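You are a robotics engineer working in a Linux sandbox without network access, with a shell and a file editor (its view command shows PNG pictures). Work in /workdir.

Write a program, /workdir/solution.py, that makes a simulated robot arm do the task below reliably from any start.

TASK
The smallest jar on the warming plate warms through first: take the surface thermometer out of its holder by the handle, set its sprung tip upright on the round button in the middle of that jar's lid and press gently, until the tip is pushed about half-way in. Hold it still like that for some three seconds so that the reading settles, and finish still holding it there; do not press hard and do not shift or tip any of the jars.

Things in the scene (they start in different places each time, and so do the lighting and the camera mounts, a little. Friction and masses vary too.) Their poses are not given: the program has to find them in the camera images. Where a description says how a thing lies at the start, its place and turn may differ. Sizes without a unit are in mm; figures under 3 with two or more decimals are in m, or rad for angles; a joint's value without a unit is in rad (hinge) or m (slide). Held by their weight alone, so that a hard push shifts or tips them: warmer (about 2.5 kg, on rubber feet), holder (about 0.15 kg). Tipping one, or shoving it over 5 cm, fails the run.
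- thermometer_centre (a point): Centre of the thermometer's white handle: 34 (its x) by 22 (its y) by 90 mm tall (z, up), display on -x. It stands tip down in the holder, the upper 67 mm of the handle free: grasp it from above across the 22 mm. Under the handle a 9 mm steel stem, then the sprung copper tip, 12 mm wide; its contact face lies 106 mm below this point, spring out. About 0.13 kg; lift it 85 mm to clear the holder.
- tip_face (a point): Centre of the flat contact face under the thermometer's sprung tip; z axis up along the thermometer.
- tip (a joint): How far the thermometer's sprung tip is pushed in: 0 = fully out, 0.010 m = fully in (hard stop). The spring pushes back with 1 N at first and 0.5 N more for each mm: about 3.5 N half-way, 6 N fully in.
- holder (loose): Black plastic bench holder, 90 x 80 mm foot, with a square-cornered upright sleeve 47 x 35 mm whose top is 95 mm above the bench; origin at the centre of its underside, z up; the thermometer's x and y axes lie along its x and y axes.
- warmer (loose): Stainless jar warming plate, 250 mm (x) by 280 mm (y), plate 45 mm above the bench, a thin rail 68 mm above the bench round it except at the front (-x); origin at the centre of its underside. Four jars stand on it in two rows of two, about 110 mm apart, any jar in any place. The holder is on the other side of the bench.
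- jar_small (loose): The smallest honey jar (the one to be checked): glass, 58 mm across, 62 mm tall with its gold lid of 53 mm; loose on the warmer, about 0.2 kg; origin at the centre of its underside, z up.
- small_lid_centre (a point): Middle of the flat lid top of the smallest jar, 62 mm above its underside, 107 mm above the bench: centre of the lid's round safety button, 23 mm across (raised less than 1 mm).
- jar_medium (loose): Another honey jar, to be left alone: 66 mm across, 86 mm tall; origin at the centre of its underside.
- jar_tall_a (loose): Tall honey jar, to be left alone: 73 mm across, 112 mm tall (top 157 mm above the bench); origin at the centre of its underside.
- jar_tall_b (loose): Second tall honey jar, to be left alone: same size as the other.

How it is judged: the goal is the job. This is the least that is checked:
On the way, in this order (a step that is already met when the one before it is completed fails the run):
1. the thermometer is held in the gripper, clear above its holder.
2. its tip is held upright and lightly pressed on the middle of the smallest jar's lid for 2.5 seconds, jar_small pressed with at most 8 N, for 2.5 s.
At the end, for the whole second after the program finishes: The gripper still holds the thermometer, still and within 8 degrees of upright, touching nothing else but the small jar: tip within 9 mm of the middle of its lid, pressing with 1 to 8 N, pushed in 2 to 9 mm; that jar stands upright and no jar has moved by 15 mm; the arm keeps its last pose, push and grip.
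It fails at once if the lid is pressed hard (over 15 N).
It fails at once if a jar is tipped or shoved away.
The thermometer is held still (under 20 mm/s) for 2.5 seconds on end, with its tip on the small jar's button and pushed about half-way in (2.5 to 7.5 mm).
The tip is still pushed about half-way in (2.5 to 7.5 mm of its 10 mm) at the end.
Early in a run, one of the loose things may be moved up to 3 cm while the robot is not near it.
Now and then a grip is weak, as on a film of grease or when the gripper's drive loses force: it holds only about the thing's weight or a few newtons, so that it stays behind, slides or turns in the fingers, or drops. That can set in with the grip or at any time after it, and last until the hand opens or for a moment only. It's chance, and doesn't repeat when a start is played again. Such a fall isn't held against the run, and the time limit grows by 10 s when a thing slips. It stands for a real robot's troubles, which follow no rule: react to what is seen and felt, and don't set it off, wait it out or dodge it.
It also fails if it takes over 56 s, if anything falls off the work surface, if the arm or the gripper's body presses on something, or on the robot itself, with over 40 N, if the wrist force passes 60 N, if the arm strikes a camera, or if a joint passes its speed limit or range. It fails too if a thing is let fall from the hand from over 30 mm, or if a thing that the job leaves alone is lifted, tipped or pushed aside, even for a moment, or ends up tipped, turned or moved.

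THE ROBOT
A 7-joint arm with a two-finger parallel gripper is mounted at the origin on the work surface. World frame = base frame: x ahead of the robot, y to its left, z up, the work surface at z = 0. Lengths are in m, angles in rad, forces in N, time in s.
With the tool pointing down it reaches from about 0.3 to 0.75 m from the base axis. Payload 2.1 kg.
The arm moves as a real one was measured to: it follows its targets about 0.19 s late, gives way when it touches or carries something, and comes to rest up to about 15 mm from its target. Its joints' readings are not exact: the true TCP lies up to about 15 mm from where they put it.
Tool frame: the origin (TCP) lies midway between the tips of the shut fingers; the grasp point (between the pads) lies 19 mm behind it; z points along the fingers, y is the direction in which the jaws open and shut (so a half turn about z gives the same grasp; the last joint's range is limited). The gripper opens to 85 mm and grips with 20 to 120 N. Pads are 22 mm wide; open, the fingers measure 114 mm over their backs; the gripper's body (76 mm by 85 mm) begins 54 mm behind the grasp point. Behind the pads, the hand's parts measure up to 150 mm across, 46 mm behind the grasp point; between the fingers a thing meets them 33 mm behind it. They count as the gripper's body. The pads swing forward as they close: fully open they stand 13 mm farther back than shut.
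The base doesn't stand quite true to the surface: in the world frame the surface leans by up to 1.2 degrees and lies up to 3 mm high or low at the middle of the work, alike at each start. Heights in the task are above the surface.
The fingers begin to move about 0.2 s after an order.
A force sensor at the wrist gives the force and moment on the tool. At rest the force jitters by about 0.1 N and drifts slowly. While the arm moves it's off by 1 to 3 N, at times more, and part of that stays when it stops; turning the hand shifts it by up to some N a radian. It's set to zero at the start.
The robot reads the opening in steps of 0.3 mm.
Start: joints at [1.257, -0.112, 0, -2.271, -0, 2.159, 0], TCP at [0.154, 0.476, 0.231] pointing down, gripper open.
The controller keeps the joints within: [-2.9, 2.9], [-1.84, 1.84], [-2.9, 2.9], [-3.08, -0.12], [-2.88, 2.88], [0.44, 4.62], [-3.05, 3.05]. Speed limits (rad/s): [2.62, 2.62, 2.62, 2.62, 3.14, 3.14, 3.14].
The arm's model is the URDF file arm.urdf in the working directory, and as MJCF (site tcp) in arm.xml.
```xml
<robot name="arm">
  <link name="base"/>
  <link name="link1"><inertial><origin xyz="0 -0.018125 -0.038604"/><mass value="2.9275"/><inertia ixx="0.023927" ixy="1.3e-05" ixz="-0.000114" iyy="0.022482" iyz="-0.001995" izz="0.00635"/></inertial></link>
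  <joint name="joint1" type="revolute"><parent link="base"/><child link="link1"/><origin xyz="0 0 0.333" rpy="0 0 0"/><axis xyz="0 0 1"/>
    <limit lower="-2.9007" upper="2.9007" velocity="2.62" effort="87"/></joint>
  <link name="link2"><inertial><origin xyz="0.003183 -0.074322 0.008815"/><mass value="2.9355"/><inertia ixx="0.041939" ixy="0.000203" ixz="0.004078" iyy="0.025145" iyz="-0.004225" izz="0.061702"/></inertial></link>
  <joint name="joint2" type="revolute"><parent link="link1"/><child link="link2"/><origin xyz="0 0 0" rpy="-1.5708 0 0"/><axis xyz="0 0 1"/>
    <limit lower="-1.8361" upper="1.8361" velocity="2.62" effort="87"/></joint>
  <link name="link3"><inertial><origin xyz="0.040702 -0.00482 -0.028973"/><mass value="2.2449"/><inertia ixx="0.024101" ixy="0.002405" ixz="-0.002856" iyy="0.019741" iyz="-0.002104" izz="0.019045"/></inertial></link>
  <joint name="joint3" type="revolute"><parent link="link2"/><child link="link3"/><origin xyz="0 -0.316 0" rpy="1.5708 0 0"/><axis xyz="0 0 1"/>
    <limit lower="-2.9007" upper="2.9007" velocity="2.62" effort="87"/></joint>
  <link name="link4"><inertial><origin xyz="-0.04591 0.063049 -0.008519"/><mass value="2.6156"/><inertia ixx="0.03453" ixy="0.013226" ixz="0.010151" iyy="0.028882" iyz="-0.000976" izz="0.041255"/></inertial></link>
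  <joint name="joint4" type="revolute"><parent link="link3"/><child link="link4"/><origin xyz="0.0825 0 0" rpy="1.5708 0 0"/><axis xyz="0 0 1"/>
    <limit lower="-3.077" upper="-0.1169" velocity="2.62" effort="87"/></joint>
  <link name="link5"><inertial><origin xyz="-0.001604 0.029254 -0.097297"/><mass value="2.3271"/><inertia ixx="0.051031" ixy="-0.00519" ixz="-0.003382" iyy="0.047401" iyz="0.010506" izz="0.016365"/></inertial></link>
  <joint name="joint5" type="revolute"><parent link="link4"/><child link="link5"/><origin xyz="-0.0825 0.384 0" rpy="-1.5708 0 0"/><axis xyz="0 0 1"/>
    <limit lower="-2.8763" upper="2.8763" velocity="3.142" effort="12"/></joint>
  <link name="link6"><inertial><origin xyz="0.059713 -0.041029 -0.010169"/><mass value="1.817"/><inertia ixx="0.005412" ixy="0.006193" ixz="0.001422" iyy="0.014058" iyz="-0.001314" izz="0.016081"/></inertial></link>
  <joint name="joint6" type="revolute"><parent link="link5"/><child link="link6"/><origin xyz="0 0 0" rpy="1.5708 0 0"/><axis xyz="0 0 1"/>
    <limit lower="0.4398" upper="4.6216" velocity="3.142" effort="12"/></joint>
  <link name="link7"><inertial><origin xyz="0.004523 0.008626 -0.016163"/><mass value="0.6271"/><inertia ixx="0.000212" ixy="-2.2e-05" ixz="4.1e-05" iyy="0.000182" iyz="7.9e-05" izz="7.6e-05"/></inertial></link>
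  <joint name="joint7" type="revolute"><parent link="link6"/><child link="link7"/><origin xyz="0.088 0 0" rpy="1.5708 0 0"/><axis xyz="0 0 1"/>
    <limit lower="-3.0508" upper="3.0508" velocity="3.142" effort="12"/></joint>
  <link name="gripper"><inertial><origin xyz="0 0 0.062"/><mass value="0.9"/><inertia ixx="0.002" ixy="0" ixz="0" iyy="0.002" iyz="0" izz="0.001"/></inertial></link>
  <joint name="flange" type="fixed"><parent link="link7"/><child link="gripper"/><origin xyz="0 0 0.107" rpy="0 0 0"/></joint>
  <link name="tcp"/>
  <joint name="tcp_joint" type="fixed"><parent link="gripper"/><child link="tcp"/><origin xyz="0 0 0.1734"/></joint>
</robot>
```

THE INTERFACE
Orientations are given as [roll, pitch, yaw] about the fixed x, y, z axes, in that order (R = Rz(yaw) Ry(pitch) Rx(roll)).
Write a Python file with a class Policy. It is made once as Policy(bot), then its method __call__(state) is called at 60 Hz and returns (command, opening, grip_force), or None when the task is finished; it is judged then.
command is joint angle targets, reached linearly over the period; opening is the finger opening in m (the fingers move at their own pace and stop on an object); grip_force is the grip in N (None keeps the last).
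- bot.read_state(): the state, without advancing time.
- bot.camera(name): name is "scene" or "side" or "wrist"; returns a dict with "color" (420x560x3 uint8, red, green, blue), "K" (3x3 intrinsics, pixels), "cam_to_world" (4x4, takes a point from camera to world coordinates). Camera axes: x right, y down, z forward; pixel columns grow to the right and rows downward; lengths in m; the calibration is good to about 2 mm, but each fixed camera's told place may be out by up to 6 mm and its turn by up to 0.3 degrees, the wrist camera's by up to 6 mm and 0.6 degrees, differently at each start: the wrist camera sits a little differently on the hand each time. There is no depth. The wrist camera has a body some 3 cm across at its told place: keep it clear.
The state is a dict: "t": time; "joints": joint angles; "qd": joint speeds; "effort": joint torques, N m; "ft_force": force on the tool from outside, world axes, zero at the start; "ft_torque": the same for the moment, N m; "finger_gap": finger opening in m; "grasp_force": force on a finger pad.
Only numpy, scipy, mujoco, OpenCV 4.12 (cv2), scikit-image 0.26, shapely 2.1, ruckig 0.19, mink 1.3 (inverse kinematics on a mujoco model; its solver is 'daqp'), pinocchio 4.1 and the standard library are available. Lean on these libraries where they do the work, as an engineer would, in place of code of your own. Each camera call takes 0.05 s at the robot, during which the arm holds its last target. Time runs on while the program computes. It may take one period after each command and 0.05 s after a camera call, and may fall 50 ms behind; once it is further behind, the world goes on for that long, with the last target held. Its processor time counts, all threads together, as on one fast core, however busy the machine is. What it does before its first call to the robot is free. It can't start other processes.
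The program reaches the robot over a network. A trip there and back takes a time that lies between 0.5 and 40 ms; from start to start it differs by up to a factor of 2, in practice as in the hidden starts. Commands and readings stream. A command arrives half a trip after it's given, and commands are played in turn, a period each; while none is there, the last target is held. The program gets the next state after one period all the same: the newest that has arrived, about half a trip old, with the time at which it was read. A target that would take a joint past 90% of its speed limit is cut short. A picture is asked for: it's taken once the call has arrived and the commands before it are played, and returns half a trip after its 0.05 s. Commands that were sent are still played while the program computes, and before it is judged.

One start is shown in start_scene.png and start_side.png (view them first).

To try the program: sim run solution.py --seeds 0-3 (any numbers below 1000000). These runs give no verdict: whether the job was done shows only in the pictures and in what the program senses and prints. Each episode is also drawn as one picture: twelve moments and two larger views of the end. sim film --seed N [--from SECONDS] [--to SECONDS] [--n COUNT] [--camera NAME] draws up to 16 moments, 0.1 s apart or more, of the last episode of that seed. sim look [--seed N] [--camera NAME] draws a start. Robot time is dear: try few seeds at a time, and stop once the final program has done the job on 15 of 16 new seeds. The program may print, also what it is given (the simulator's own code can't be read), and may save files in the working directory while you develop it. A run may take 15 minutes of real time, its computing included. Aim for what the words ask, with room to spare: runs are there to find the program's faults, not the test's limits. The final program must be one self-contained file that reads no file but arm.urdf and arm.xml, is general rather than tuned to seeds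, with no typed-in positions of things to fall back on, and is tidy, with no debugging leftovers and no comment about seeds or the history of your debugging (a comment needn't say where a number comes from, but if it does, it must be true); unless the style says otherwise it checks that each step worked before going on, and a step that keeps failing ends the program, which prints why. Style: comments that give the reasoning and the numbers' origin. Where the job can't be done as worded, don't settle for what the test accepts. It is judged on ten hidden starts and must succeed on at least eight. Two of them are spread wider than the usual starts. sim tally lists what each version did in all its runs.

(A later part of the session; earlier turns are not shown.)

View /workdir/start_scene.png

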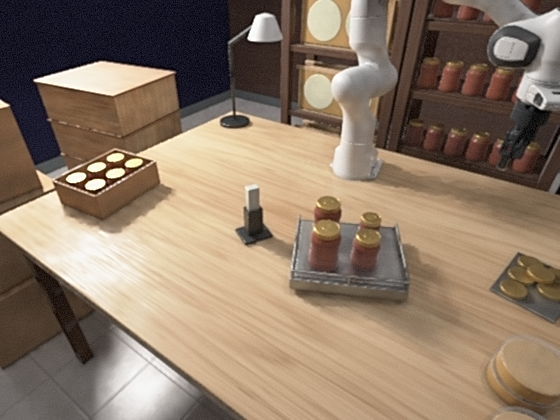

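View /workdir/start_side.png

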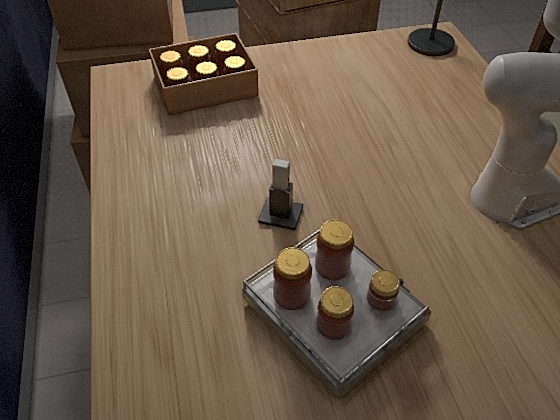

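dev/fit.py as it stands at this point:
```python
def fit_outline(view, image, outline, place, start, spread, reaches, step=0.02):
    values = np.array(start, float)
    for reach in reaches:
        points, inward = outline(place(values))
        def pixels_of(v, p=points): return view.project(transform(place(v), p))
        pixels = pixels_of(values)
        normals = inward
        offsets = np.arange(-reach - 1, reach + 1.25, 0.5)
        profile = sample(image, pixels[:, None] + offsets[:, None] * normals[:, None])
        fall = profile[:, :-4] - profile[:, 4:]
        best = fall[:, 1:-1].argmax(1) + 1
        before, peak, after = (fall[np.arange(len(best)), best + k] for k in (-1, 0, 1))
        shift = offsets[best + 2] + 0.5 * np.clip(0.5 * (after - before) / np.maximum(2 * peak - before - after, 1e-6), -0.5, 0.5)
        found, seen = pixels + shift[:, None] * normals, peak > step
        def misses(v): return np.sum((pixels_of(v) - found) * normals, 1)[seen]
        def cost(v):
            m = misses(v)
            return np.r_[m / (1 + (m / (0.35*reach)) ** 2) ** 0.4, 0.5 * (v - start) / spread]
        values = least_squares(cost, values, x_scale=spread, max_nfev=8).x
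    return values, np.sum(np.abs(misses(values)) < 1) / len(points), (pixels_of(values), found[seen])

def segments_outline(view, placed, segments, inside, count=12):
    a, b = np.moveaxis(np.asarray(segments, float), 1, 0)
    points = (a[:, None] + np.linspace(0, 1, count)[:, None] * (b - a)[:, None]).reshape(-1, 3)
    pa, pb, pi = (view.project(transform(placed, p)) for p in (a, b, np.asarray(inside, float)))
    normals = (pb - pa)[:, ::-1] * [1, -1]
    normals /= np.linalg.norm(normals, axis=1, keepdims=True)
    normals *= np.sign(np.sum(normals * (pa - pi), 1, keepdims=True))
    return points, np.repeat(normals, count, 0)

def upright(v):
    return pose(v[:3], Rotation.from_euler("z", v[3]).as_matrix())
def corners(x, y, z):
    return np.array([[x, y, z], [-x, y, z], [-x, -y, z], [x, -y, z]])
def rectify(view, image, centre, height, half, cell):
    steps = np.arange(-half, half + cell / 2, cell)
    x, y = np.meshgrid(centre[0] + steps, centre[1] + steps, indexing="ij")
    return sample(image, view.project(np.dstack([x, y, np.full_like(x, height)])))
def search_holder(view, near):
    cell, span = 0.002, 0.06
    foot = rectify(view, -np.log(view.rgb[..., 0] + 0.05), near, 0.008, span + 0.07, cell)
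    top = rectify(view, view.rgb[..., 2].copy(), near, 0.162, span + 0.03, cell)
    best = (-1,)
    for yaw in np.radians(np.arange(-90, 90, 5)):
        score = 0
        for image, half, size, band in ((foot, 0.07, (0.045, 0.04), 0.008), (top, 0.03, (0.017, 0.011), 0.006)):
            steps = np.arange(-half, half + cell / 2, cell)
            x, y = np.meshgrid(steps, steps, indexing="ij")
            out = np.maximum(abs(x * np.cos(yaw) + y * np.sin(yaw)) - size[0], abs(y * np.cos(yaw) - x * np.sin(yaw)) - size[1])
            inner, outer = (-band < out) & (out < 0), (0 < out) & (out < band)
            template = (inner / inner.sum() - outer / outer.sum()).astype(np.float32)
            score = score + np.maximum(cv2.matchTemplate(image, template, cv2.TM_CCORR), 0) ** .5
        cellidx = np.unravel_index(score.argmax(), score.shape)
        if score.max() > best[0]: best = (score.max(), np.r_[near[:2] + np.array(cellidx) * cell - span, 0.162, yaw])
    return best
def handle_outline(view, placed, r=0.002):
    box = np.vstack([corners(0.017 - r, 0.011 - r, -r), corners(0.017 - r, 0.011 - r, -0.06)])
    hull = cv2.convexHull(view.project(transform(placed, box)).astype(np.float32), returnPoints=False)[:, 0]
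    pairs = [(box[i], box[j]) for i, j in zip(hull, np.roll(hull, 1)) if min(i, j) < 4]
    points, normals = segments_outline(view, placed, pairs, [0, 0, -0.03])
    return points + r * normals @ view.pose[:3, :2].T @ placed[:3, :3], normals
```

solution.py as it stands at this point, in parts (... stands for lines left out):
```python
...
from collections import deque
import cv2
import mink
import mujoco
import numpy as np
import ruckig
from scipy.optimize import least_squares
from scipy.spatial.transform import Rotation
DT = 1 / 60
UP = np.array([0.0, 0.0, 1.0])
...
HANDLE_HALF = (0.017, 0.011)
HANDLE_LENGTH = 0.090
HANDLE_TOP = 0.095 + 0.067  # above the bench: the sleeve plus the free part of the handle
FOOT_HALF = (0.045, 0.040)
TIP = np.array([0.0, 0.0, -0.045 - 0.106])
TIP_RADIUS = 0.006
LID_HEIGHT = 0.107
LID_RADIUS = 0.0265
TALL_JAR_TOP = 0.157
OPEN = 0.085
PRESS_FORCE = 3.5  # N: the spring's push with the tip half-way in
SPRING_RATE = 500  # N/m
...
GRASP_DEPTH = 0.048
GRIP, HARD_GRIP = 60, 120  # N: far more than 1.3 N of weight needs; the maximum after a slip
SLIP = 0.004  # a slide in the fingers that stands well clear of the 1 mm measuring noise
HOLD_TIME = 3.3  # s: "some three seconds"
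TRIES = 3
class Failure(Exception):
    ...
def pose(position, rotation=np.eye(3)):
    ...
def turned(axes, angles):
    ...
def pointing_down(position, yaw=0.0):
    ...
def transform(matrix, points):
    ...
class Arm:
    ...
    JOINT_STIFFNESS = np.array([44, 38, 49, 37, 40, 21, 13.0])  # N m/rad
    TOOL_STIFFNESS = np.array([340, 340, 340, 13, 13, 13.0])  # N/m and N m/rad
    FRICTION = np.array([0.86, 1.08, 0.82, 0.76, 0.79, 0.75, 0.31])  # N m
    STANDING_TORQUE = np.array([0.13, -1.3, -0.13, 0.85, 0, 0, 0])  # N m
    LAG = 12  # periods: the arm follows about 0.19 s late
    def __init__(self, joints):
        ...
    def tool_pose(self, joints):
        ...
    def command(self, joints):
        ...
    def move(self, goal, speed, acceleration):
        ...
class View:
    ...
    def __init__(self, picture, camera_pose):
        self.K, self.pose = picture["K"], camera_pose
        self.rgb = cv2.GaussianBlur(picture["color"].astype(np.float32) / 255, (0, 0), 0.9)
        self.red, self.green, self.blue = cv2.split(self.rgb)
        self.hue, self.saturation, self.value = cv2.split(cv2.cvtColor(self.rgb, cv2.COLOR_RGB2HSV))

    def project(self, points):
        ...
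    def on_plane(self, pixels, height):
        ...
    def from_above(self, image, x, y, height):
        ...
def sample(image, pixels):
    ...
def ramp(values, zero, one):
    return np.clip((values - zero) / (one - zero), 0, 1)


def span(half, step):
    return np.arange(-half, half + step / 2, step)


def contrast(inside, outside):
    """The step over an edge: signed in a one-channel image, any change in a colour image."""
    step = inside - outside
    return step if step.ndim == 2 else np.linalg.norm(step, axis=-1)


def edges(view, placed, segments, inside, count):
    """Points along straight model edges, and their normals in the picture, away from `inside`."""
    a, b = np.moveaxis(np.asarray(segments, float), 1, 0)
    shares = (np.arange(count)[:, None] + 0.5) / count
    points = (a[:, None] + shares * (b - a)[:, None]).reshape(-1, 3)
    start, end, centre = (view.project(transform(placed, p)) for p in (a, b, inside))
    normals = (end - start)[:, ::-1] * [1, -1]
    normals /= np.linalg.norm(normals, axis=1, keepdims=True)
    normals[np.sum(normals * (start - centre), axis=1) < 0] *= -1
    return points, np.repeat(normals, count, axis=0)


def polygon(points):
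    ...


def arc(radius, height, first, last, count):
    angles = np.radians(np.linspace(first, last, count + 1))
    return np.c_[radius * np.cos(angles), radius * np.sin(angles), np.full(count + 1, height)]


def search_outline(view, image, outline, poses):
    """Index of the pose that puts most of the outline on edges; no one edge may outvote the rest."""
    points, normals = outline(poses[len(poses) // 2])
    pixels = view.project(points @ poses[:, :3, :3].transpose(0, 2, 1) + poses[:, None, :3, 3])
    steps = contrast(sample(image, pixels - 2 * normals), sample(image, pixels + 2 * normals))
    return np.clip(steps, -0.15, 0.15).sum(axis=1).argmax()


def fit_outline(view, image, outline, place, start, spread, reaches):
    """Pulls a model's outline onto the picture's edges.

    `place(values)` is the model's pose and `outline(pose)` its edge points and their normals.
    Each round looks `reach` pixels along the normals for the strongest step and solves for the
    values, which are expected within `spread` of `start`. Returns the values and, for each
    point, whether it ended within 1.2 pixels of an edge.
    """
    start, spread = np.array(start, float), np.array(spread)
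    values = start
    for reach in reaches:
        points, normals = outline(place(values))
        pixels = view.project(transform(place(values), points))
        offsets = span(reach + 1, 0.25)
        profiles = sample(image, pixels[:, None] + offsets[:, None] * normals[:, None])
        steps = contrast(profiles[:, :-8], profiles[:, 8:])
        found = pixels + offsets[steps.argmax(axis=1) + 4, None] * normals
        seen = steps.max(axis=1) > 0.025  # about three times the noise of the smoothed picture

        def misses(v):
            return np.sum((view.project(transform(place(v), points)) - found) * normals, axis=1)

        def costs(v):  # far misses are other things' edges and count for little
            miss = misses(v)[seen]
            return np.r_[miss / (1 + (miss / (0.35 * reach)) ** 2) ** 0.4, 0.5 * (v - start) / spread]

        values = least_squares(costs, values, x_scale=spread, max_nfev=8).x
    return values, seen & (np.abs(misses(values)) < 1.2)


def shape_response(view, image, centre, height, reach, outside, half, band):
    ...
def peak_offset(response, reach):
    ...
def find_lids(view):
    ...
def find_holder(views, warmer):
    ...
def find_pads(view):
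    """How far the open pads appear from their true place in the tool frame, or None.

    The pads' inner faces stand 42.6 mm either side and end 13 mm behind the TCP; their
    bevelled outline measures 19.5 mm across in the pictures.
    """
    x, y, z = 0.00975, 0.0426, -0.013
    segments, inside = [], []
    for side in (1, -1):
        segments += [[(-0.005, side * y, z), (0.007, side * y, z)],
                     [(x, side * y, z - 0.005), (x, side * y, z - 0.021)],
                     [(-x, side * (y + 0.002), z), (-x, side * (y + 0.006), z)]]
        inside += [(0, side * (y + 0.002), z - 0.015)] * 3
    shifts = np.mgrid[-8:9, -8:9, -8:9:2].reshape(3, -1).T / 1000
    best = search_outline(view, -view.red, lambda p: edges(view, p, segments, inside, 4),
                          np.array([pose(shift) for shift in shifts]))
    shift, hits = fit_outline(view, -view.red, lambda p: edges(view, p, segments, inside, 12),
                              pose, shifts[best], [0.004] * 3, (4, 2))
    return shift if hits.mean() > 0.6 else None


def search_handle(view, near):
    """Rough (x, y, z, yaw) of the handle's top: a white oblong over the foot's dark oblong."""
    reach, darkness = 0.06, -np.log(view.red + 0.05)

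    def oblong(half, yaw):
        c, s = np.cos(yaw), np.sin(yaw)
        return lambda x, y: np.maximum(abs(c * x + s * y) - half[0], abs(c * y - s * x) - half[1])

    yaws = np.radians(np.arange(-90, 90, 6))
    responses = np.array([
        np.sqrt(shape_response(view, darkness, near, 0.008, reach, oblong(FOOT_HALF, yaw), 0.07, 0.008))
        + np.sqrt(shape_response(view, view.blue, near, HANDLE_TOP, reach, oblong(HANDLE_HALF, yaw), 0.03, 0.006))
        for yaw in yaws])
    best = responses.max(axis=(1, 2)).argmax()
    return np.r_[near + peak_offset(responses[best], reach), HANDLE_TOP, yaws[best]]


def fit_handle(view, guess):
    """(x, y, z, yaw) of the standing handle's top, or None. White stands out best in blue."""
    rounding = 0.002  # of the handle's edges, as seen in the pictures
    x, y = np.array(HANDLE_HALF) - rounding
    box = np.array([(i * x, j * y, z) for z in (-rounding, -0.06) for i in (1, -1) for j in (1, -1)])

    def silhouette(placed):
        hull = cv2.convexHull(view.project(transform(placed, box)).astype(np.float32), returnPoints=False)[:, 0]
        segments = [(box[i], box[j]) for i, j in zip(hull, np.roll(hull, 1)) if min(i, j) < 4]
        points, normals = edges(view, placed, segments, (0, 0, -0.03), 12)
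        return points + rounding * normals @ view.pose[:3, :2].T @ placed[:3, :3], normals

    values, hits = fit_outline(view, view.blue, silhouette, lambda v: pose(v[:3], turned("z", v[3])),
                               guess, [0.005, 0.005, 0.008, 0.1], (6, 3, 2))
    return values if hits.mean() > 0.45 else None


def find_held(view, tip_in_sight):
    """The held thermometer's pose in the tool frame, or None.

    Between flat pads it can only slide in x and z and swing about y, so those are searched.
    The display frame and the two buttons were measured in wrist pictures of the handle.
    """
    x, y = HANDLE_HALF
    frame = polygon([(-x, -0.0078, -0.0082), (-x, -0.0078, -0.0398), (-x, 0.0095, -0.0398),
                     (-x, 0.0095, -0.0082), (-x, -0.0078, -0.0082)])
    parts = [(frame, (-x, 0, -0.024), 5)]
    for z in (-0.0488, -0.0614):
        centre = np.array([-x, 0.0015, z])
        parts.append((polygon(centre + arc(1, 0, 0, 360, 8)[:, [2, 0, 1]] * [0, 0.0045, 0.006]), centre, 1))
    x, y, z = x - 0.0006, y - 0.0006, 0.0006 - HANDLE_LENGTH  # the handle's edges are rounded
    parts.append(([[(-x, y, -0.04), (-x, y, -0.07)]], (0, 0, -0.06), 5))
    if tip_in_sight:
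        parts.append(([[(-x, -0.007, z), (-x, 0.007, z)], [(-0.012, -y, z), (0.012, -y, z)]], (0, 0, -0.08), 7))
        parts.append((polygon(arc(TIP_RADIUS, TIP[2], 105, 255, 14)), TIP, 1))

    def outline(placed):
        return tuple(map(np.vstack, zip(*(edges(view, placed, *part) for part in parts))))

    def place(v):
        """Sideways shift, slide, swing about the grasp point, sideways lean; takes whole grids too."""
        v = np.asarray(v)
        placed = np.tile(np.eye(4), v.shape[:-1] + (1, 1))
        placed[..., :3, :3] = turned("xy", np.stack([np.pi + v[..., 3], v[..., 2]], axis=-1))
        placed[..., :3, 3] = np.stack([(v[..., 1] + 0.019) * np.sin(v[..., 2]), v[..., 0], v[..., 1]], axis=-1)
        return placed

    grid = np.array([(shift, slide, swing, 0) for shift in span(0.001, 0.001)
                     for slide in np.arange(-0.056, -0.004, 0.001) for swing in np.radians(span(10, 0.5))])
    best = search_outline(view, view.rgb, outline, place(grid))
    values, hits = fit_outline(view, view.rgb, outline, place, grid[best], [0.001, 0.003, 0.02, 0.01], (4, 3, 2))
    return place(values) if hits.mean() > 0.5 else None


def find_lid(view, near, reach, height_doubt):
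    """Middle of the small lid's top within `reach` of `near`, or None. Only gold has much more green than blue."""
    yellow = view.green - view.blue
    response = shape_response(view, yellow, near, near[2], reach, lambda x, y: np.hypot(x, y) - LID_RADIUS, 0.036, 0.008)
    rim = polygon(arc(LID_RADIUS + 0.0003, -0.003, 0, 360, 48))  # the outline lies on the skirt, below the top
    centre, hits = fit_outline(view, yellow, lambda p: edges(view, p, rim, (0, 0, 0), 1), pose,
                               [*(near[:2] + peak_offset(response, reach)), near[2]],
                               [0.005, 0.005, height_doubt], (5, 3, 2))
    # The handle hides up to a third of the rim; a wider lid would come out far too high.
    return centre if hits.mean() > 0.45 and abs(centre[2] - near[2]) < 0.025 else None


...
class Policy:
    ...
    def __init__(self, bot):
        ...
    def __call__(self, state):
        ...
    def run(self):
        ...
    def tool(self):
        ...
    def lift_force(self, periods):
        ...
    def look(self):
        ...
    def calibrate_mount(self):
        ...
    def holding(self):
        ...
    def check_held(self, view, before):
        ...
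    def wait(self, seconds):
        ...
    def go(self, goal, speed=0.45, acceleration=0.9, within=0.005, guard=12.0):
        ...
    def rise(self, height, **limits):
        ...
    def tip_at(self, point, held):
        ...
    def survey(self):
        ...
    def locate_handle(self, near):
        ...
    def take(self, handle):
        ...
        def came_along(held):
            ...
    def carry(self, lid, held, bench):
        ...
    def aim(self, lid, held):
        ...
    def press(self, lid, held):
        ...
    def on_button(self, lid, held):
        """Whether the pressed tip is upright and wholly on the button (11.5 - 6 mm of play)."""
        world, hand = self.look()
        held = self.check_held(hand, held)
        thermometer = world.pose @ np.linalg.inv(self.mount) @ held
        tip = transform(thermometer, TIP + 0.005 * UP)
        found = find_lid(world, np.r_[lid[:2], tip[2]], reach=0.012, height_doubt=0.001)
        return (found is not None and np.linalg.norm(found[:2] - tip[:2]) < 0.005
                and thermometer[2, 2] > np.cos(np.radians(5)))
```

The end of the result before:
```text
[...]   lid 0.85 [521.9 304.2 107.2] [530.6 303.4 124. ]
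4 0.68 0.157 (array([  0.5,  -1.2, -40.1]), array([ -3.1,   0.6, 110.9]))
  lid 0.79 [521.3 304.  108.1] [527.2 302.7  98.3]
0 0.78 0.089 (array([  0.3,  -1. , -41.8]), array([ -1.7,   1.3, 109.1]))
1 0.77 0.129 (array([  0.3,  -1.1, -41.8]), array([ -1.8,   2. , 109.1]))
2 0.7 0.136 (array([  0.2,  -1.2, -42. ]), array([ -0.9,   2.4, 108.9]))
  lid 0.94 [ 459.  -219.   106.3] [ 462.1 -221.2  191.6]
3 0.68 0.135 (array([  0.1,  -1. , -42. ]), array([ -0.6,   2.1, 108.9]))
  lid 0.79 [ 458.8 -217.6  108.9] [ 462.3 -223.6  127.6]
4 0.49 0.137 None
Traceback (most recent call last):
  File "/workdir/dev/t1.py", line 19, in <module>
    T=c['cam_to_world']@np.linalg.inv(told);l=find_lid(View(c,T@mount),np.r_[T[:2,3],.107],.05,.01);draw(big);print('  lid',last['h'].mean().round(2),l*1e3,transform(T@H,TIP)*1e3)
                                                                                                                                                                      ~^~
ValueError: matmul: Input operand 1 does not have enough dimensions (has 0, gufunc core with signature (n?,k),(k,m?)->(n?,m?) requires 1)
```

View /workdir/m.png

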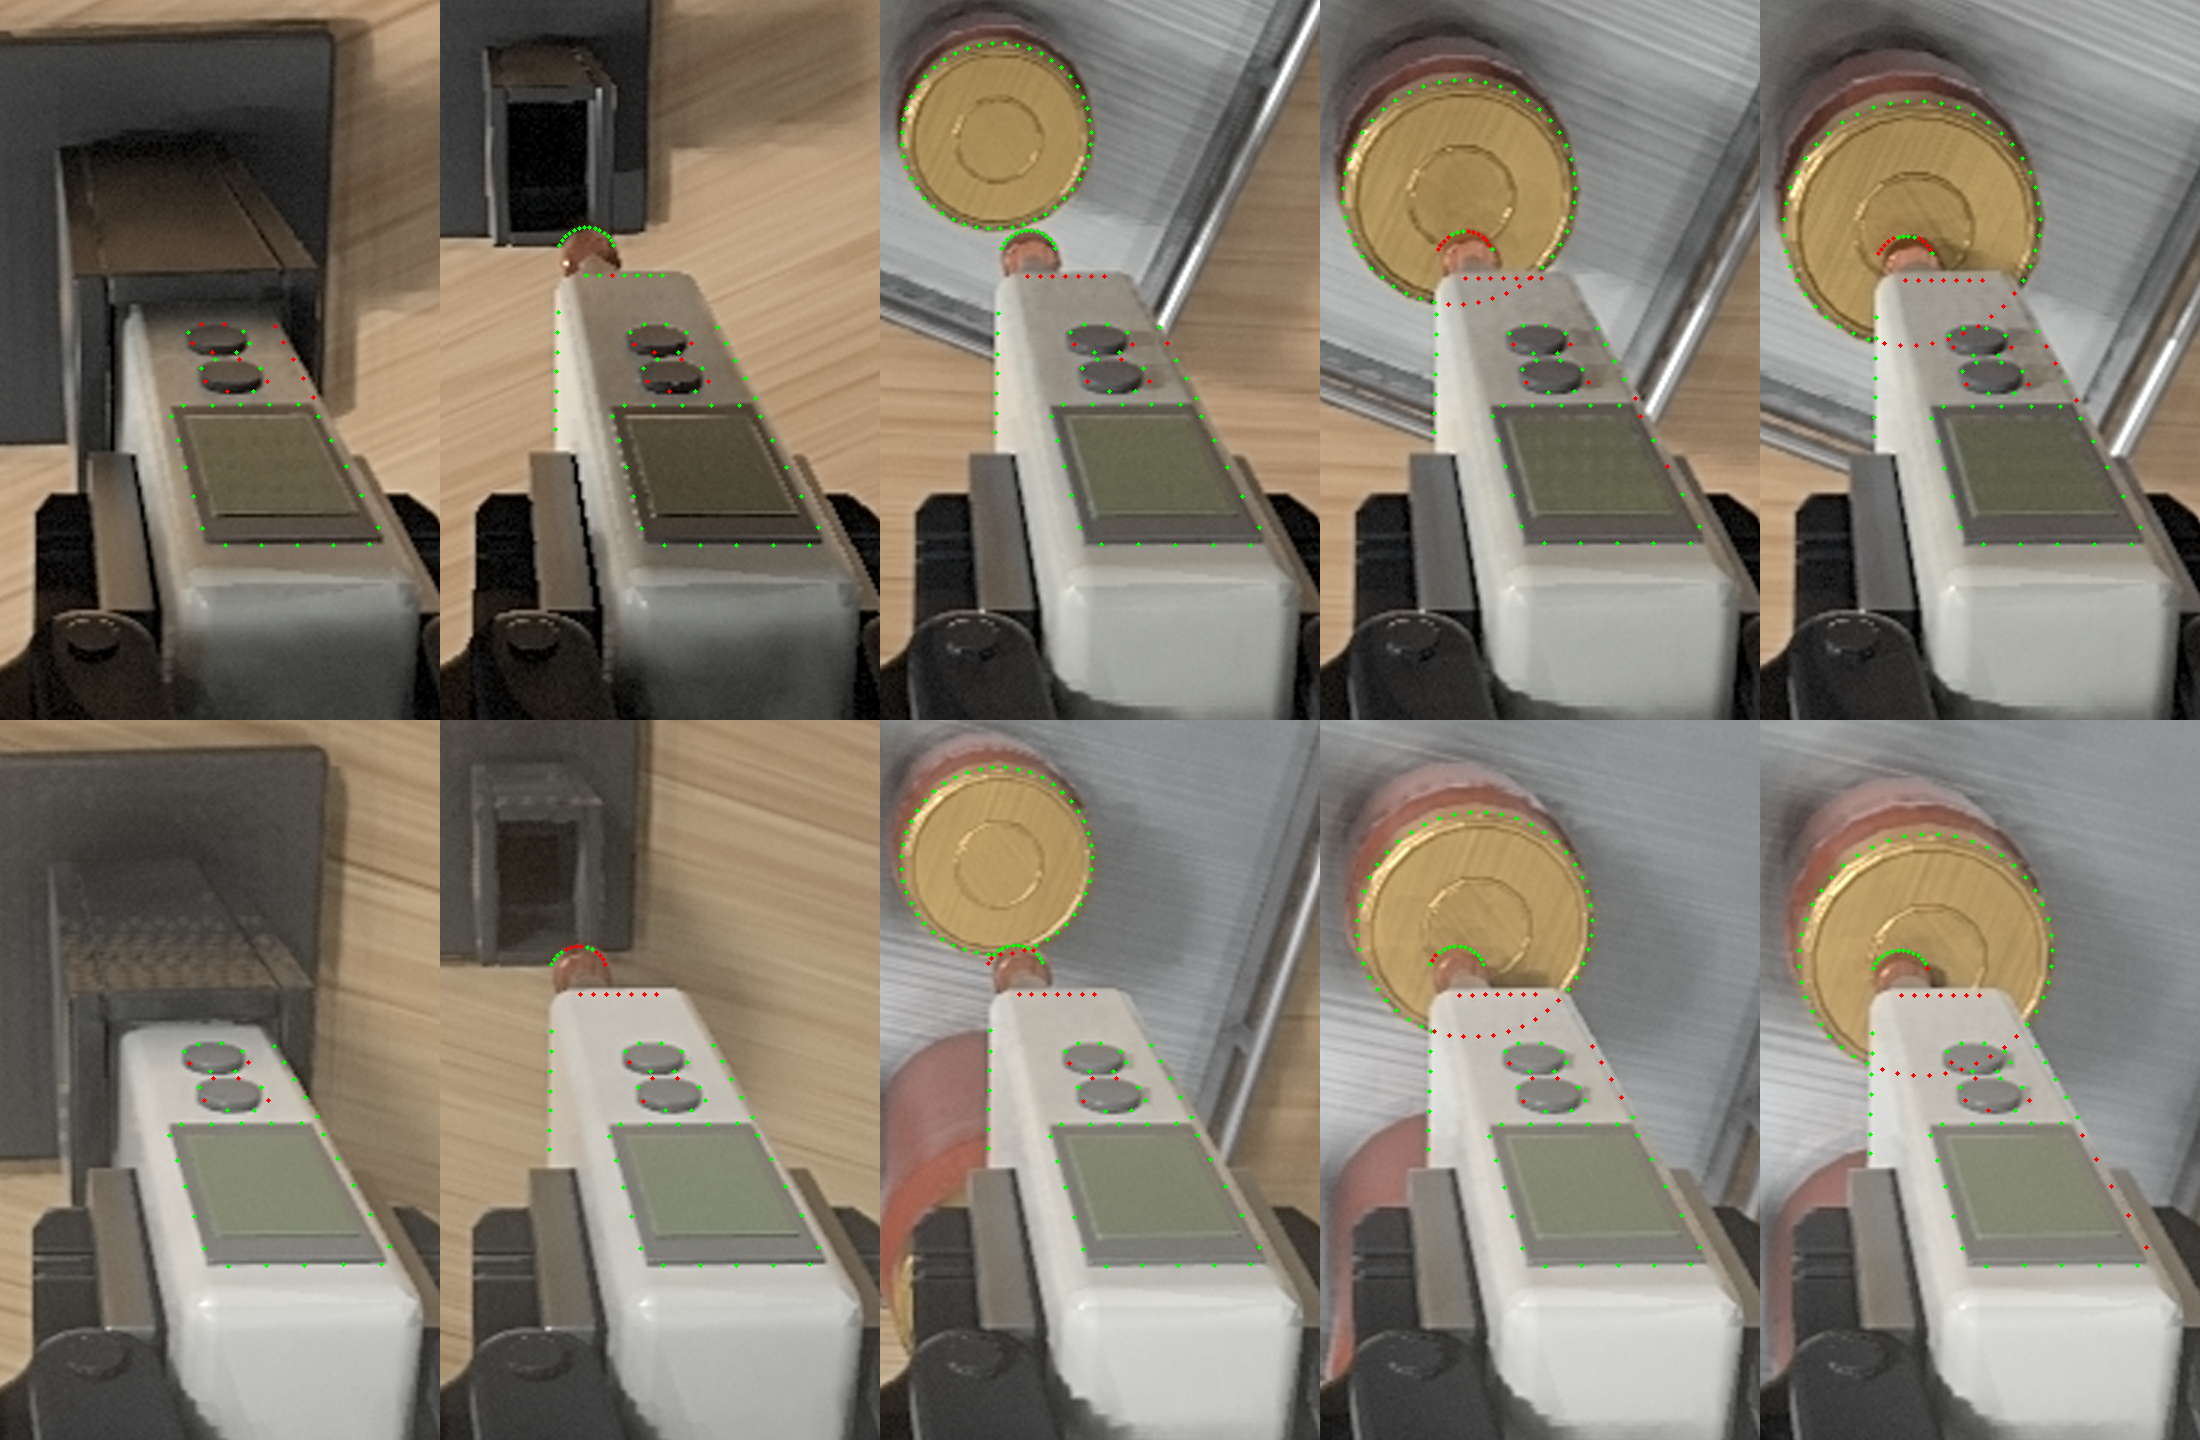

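```bash
cd /workdir; python - <<'E'
s=open('solution.py').read()
def rep(a,b):
    global s
    assert a in s,a
    s=s.replace(a,b)
a=s.index("def contrast(");b=s.index("def edges(")
s=s[:a]+s[b:]
rep('''def search_outline(view, image, outline, poses):
    """Index of the pose that puts most of the outline on edges; no one edge may outvote the rest."""''','''def tinted(view, pixels, tint):
    """The picture at `pixels`, weighted by a tint: one for all, or one for each column."""
    return np.sum(sample(view.rgb, pixels) * np.float32(tint), axis=-1)


def search_outline(view, tint, outline, poses):
    """Index of the pose that puts most of the outline on edges; no one edge may outvote the rest."""''')
rep("contrast(sample(image, pixels - 2 * normals), sample(image, pixels + 2 * normals))","tinted(view, pixels - 2 * normals, tint) - tinted(view, pixels + 2 * normals, tint)")
rep("def fit_outline(view, image,","def fit_outline(view, tint,")
rep("""for the strongest step and solves for the
    values, which are expected within `spread` of `start`. Returns the values and, for each
    point, whether it ended within 1.2 pixels of an edge.""","""for the steepest fall of `tint` and
    solves for the values, which are expected within `spread` of `start`. Returns the values
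    and, for each point, whether it ended within 1.2 pixels of an edge.""")
rep("""        profiles = sample(image, pixels[:, None] + offsets[:, None] * normals[:, None])
        steps = contrast(profiles[:, :-8], profiles[:, 8:])
""","""        profiles = tinted(view, pixels + offsets[:, None, None] * normals, tint).T
        steps = profiles[:, :-8] - profiles[:, 8:]
""")
rep("seen = steps.max(axis=1) > 0.025  # about three times the noise of the smoothed picture","seen = steps.max(axis=1) > 0.02  # anything less is noise")
rep("search_outline(view, -view.red,","search_outline(view, DARK,");rep("fit_outline(view, -view.red,","fit_outline(view, DARK,")
rep("fit_outline(view, view.blue,","fit_outline(view, WHITE,");rep(" White stands out best in blue.","")
rep("fit_outline(view, yellow,","fit_outline(view, GOLD,")
rep(""" or None. Only gold has much more green than blue.\"\"\"
    yellow = view.green - view.blue
    response = shape_response(view, yellow,""",""" or None.\"\"\"
    response = shape_response(view, view.rgb @ GOLD,""")
rep("-np.log(view.red + 0.05)","-np.log(view.rgb[..., 0] + 0.05)");rep("shape_response(view, view.blue,","shape_response(view, view.rgb @ WHITE,")
rep("        self.red, self.green, self.blue = cv2.split(self.rgb)\n","")
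rep("TRIES = 3\n","""TRIES = 3

# Weights on red, green and blue that make a part stand out from the wood and steel round it.
DARK, WHITE, GOLD, COPPER = np.float32([[-1, 0, 0], [0, 0, 1], [0, 1, -1], [1.5, -1.5, 0]])
""")
a=s.index("    Between flat pads it can");b=s.index("    def outline(placed):\n        return tuple")
s=s[:a]+'''    The grasp centres it in x. Between flat pads it can then slide along z and swing about y;
    the small sideways terms take up what is left of the camera's error. The display's frame
    and the two buttons are given as they appear on the face in wrist pictures.
    """
    x = -HANDLE_HALF[0]
    frame = [(x, -0.008, -0.0083), (x, -0.008, -0.041), (x, 0.0099, -0.041), (x, 0.0099, -0.0083)]
    parts = [(polygon(frame + frame[:1]), (x, 0, -0.024), 6)]
    for centre in np.array([[x, 0.0008, -0.0501], [x, 0.0008, -0.0629]]):
        parts.append((polygon(centre + arc(1, 0, 0, 360, 8)[:, [2, 0, 1]] * [0, 0.0047, 0.0062]), centre, 1))
    tints = [DARK] * 40
    if tip_in_sight:  # the handle hides the far half of the tip
        parts.append((polygon(arc(TIP_RADIUS, TIP[2], 100, 260, 16)), TIP, 1))
        tints += [COPPER] * 16

'''+s[b:]
rep("search_outline(view, view.rgb, outline","search_outline(view, tints, outline");rep("fit_outline(view, view.rgb, outline","fit_outline(view, tints, outline")
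rep("for shift in span(0.001, 0.001)","for shift in span(0.0015, 0.0015)")
open('solution.py','w').write(s)
E
python dev/t1.py | head -16
```

View /workdir/m.png

```text
0 0.92 0.221 (array([  0.1,  -1.3, -40.9]), array([ -0.7,  -1.5, 110.1]))
1 0.96 0.222 (array([  0.1,  -1.4, -41.1]), array([ -0.8,  -1. , 109.9]))
2 0.86 0.167 (array([ -0.1,  -1.2, -41.2]), array([  0.4,  -1.2, 109.8]))
  lid 1.0 [523.3 304.4 104.7] [530.2 306.1 191. ]
3 0.93 0.205 (array([  0. ,  -1.3, -41. ]), array([ -0.3,  -1. , 110. ]))
  lid 0.85 [521.8 304.1 107.3] [529.9 304.8 125.6]
4 0.73 0.205 (array([ -0.4,  -1.1, -40.1]), array([  2.2,  -1.9, 110.8]))
  lid 0.79 [521.3 304.  108.1] [532.6 305.2  98.4]
0 1.0 0.133 (array([ -0.1,  -1.1, -42.7]), array([  0.5,   0.5, 108.3]))
1 0.98 0.163 (array([  0.1,  -1.2, -42.6]), array([ -0.4,   0.9, 108.4]))
2 1.0 0.179 (array([ -0.1,  -1.2, -42.7]), array([  0.5,   0.7, 108.2]))
  lid 0.94 [ 459.  -219.   106.3] [ 463.5 -219.4  192.2]
3 0.96 0.173 (array([  0.1,  -1.2, -42.7]), array([ -0.5,   0.9, 108.3]))
  lid 0.79 [ 458.9 -217.6  108.6] [ 462.4 -222.5  128.2]
4 0.96 0.233 (array([ -0.2,  -1.1, -42.9]), array([  1.1,   0.4, 108.1]))
  lid 0.79 [ 458.6 -217.1  109.9] [ 463.6 -221.7  106.9]
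```

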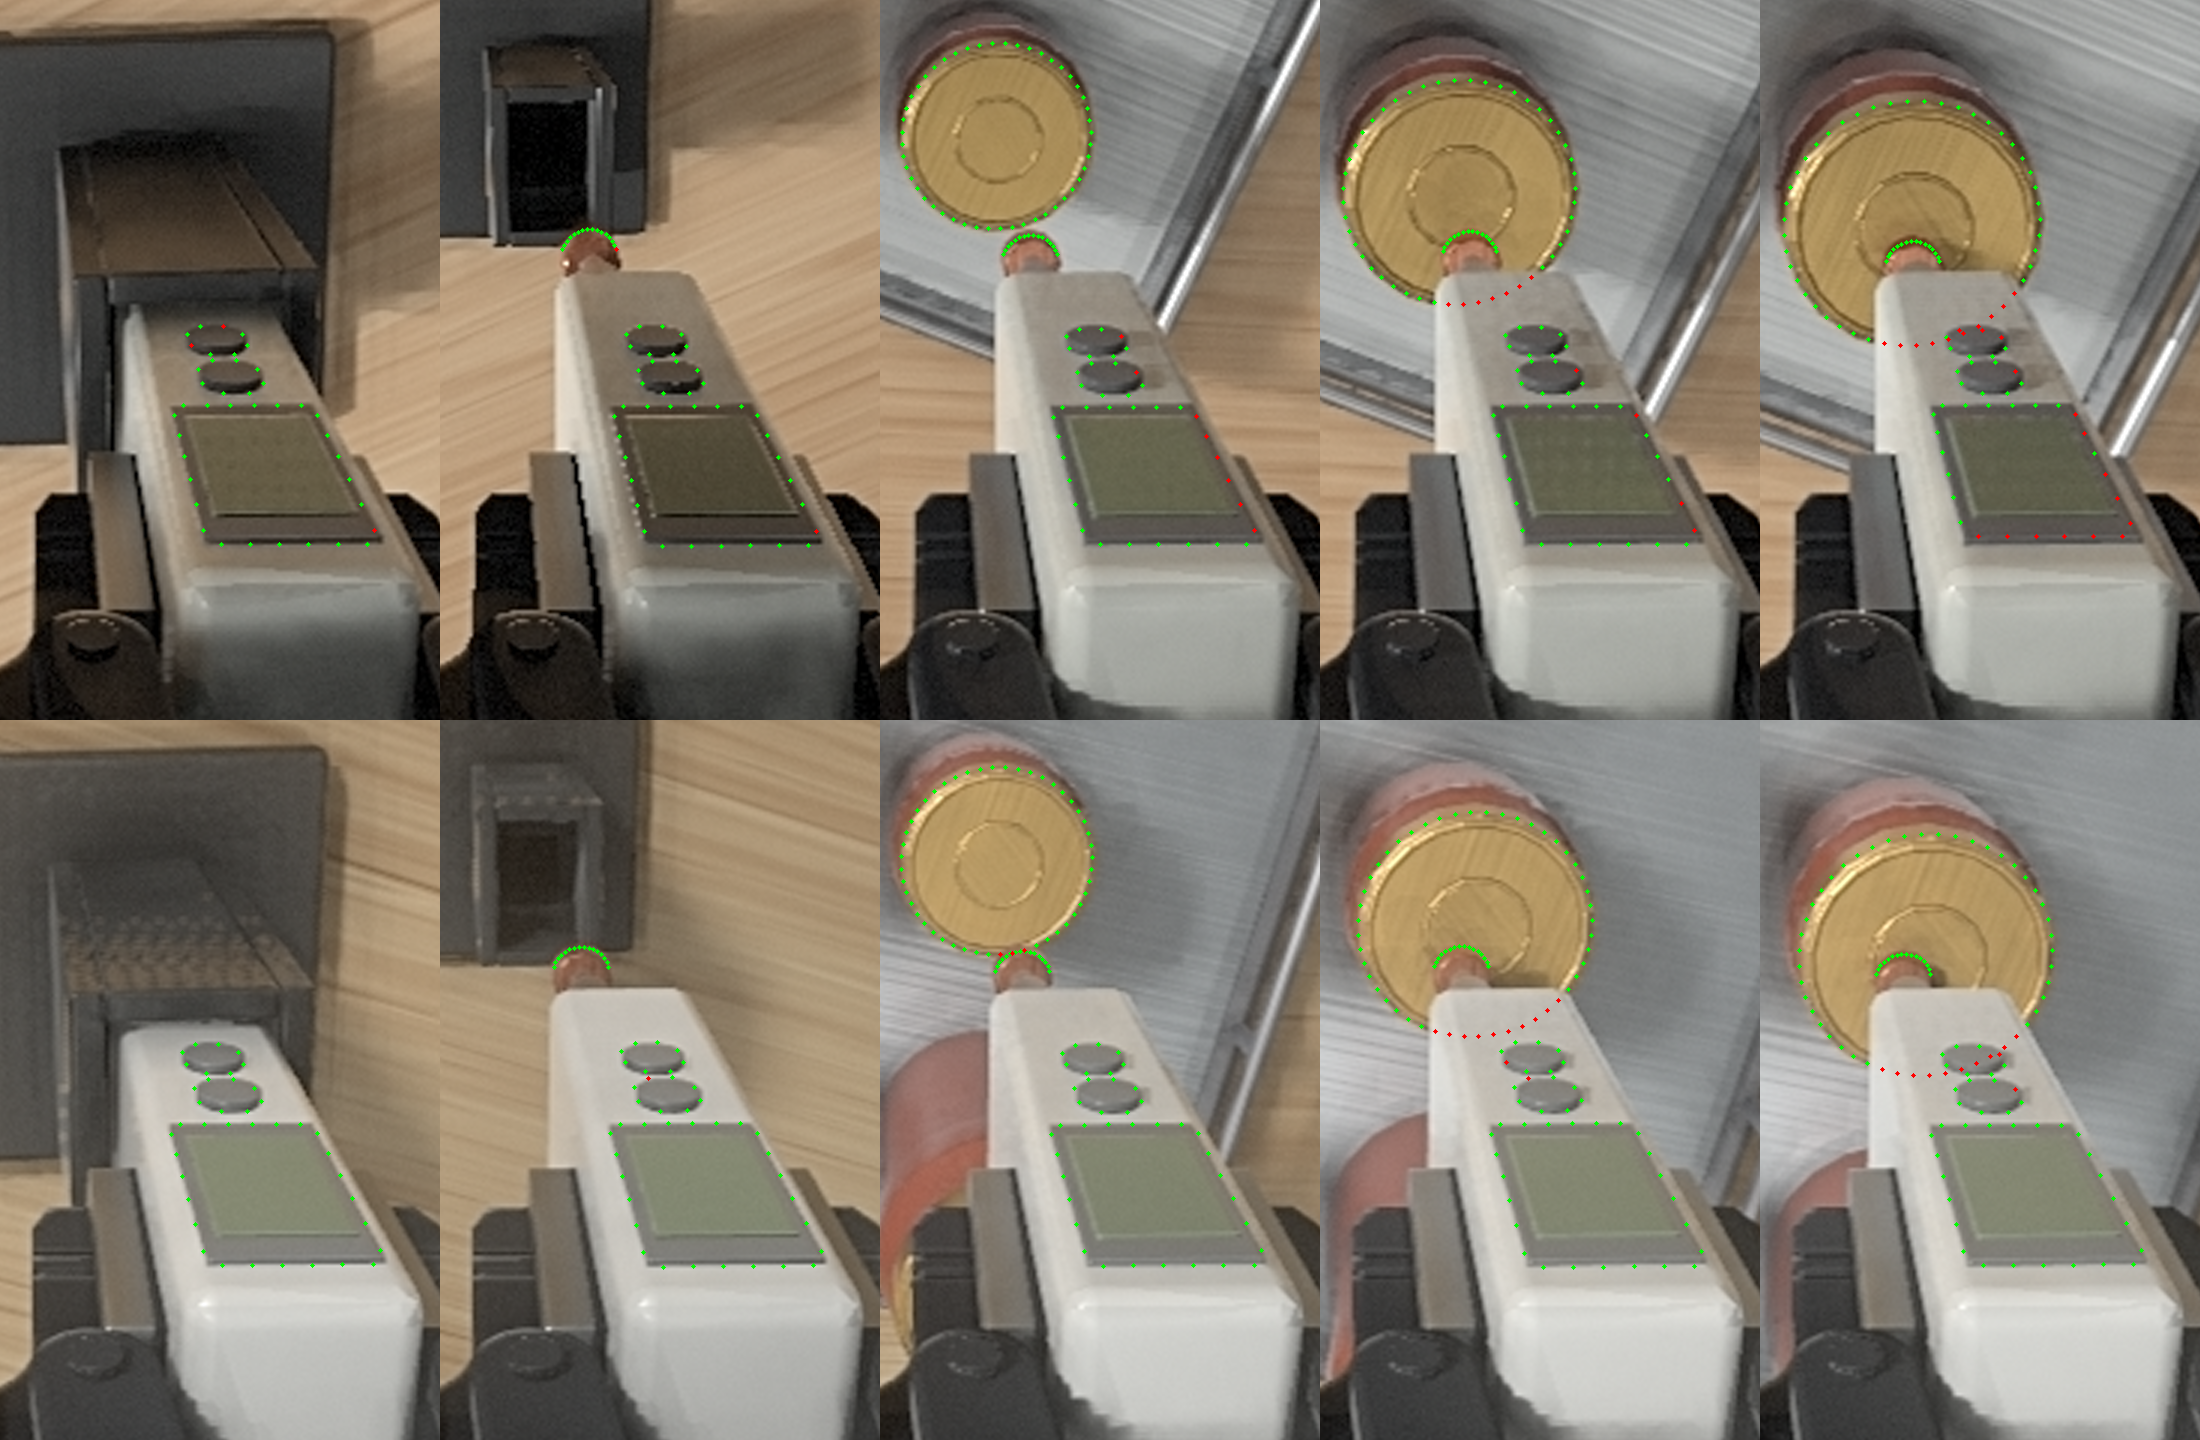

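```bash
cd /workdir; python - <<'E'
s=open('solution.py').read()
a=s.index("        tip = transform(thermometer, TIP + 0.005");
s=s[:a]+'''        found = find_lid(world, lid, reach=0.012, height_doubt=0.003)
        if found is None:
            return False
        tip = world.on_plane(world.project(transform(thermometer, TIP)), found[2])  # it is on the lid now
        return np.linalg.norm(found - tip) < 0.005 and thermometer[2, 2] > np.cos(np.radians(5))
'''
open('solution.py','w').write(s)
E
cat > dev/rec.py <<'E'

import pickle,os
np.set_printoptions(precision=1,suppress=True,linewidth=200)
_P=Policy;_cur=[None];_q=[0]
_fo=fit_outline
def fit_outline(*a):
    v,h=_fo(*a);_q[0]=h.mean();return v,h
def _wrap(f,show):
    def g(*a,**k):
        r=f(*a,**k);print('%.1f'%_cur[0].state['t'],f.__name__,'q%.2f'%_q[0],None if r is None else show(r,a));return r
    return g
find_pads=_wrap(find_pads,lambda r,a:r*1e3);fit_handle=_wrap(fit_handle,lambda r,a:r*[1e3,1e3,1e3,57.3])
find_held=_wrap(find_held,lambda r,a:transform(r,TIP)*1e3);find_lid=_wrap(find_lid,lambda r,a:r*1e3)
find_lids=_wrap(find_lids,lambda r,a:[(round(l[0]*1e3),int(l[2])) for l in r])
class Policy(_P):
    def __init__(s,bot):
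        _cur[0]=s;s.log=[];super().__init__(bot)
    def __call__(s,st):
        r=super().__call__(st);s.log.append((st,s.arm.goal,s.opening,s.grip))
        if r is None:
            n=len(os.listdir('dev/runs'));print('saved',n)
            pickle.dump((s.pictures,s.log,s.mount,s.told_mount),open('dev/runs/r%02d.pkl'%n,'wb'))
        return r
E
cat > dev/go.sh <<'E'
cd /workdir; mkdir -p dev/runs; cat solution.py dev/rec.py $EXTRA > dev/recorded.py; for s in "$@"; do sim run dev/recorded.py --seeds $s; done
E
bash dev/go.sh 20 21 22 23
```

```text
seed 20: ran (29.09 s, 0.06 s of it while the program computed)
  peaks (forces smoothed over 0.04 s; joint_speed as a share of its limit): {'wrist_N': 2.24, 'joint_speed': 0.39}
  printed:
    2.9 find_lids q0.00 [(47, 1), (54, 1), (67, 1), (67, 1)]
    5.3 find_lids q0.00 [(52, 1), (59, 1), (69, 1), (73, 1)]
    7.6 find_pads q1.00 [ 0.  -0.9 -2. ]
    7.6 fit_handle q0.83 [592.3 212.6 158.2  40.6]
    9.3 fit_handle q0.90 [589.2 214.1 162.9  39.5]
    11.8 find_held q0.95 [  0.5  -0.6 103.5]
    12.7 find_held q0.95 [  0.4  -0.5 103.6]
    14.2 find_held q0.96 [  0.4  -0.4 103.6]
    18.1 find_held q0.95 [  0.3  -0.4 103.5]
    18.1 find_lid q0.92 [ 531.2 -100.   104.1]
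    20.4 find_held q0.98 [ -0.1  -0.4 103.7]
    20.4 find_lid q0.77 [530.1 -99.  105.6]
    24.8 find_held q0.96 [  1.2  -0.9 103.3]
    24.8 find_lid q0.75 [529.8 -98.8 107.1]
    Holding the tip on the lid with 3.4 N at 27.8 s
    saved 0
seed 20 drawn, picture: /workdir/pics/film_20_20.png
1 run
seed 21: ran (28.07 s)
  peaks (forces smoothed over 0.04 s; joint_speed as a share of its limit): {'wrist_N': 2.87, 'joint_speed': 0.39}
  printed:
    3.0 find_lids q0.00 [(53, 1), (60, 1), (70, 1), (73, 1)]
    4.6 find_lids q0.00 [(53, 1), (61, 1), (72, 1), (74, 1)]
    6.9 find_pads q1.00 [-1.7 -0.8 -1.5]
    6.9 fit_handle q0.85 [ 585.2 -173.2  158.5  -40.7]
    8.7 fit_handle q0.73 [ 581.9 -172.7  166.5  -40.8]
    11.2 find_held q0.93 [  1.7  -1.5 104.9]
    12.1 find_held q0.93 [  3.4  -1.4 105.9]
    13.7 find_held q0.95 [  2.5  -1.5 106. ]
    17.7 find_held q0.80 [  2.8  -1.3 105.9]
    17.7 find_lid q0.88 [461.7 296.  101.5]
    20.3 find_held q0.82 [  1.7  -1.1 105.6]
    20.3 find_lid q0.60 [461.  295.4 102.1]
    23.8 find_held q0.95 [  3.1  -1.5 105.6]
    23.8 find_lid q0.58 [460.1 295.8 104.4]
    Holding the tip on the lid with 3.3 N at 26.7 s
    saved 1
seed 21 drawn, picture: /workdir/pics/film_21_21.png
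1 run
seed 22: ran (33.72 s)
  peaks (forces smoothed over 0.04 s; joint_speed as a share of its limit): {'wrist_N': 3.62, 'joint_speed': 0.39}
  printed:
    2.9 find_lids q0.00 [(53, 1), (61, 1), (68, 1), (71, 1)]
    5.2 find_lids q0.00 [(52, 1), (60, 1), (70, 1), (73, 1)]
    7.7 find_pads q1.00 [ 2.5 -1.5  2. ]
    7.7 fit_handle q0.87 [633.5 198.4 168.9  17.2]
    9.6 fit_handle q0.77 [638.4 200.7 158.1  16.5]
    11.2 fit_handle q0.88 [633.4 198.2 169.3  16.7]
    13.2 fit_handle q0.69 [635.2 199.5 164.1  15.2]
    15.9 find_held q0.88 [ 2.7  0.4 99.2]
    16.9 find_held q0.90 [ 2.9 -0.1 99.2]
    18.4 find_held q0.86 [ 1.8 -0.3 99.4]
    22.9 find_held q0.88 [ 1.3 -0.4 99.3]
    22.9 find_lid q0.94 [ 403.1 -277.4  107.2]
    25.0 find_held q0.73 [ 0.3  0.3 99.2]
    25.0 find_lid q0.60 [ 403.6 -276.   108.7]
    25.7 find_held q0.79 [ 0.4  0.3 99.2]
    25.7 find_lid q0.60 [ 403.5 -276.1  109.4]
    29.5 find_held q0.95 [ 1.7 -0.3 99.2]
    29.5 find_lid q0.62 [ 403.1 -276.   110.3]
    Holding the tip on the lid with 3.4 N at 32.4 s
    saved 2
seed 22 drawn, picture: /workdir/pics/film_22_22.png
1 run
seed 23: ran (30.77 s)
  peaks (forces smoothed over 0.04 s; joint_speed as a share of its limit): {'wrist_N': 3.1, 'joint_speed': 0.39}
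  printed:
    3.0 find_lids q0.00 [(49, 1), (56, 1), (71, 1), (73, 1)]
    4.9 find_lids q0.00 [(51, 1), (60, 1), (70, 1), (73, 1)]
    7.3 find_pads q0.88 [ 1.8 -1.2 -5.1]
    7.3 fit_handle q0.90 [ 573.9 -220.1  159.7  -40.8]
    9.1 fit_handle q0.73 [ 573.2 -221.6  161.4  -41.1]
    11.7 find_held q0.75 [ -1.4  -1.5 107. ]
    12.6 find_held q0.82 [ -1.6  -1.5 107.1]
    14.2 find_held q0.68 [  0.5  -1.5 107.1]
    18.1 find_held q0.86 [ -0.3  -0.8 106.7]
    18.1 find_lid q0.85 [497.3 194.3 102.7]
    20.9 find_held q0.86 [ -0.7  -0.8 106.8]
    20.9 find_lid q0.67 [496.  195.1 104.5]
    21.6 find_held q0.86 [ -0.7  -0.7 106.8]
    21.6 find_lid q0.65 [495.8 195.2 105.2]
    26.5 find_held q0.73 [  1.3  -1.4 107.3]
    26.5 find_lid q0.56 [495.7 195.2 105.7]
    Holding the tip on the lid with 3.4 N at 29.4 s
    saved 3
seed 23 drawn, picture: /workdir/pics/film_23_23.png
1 run
```

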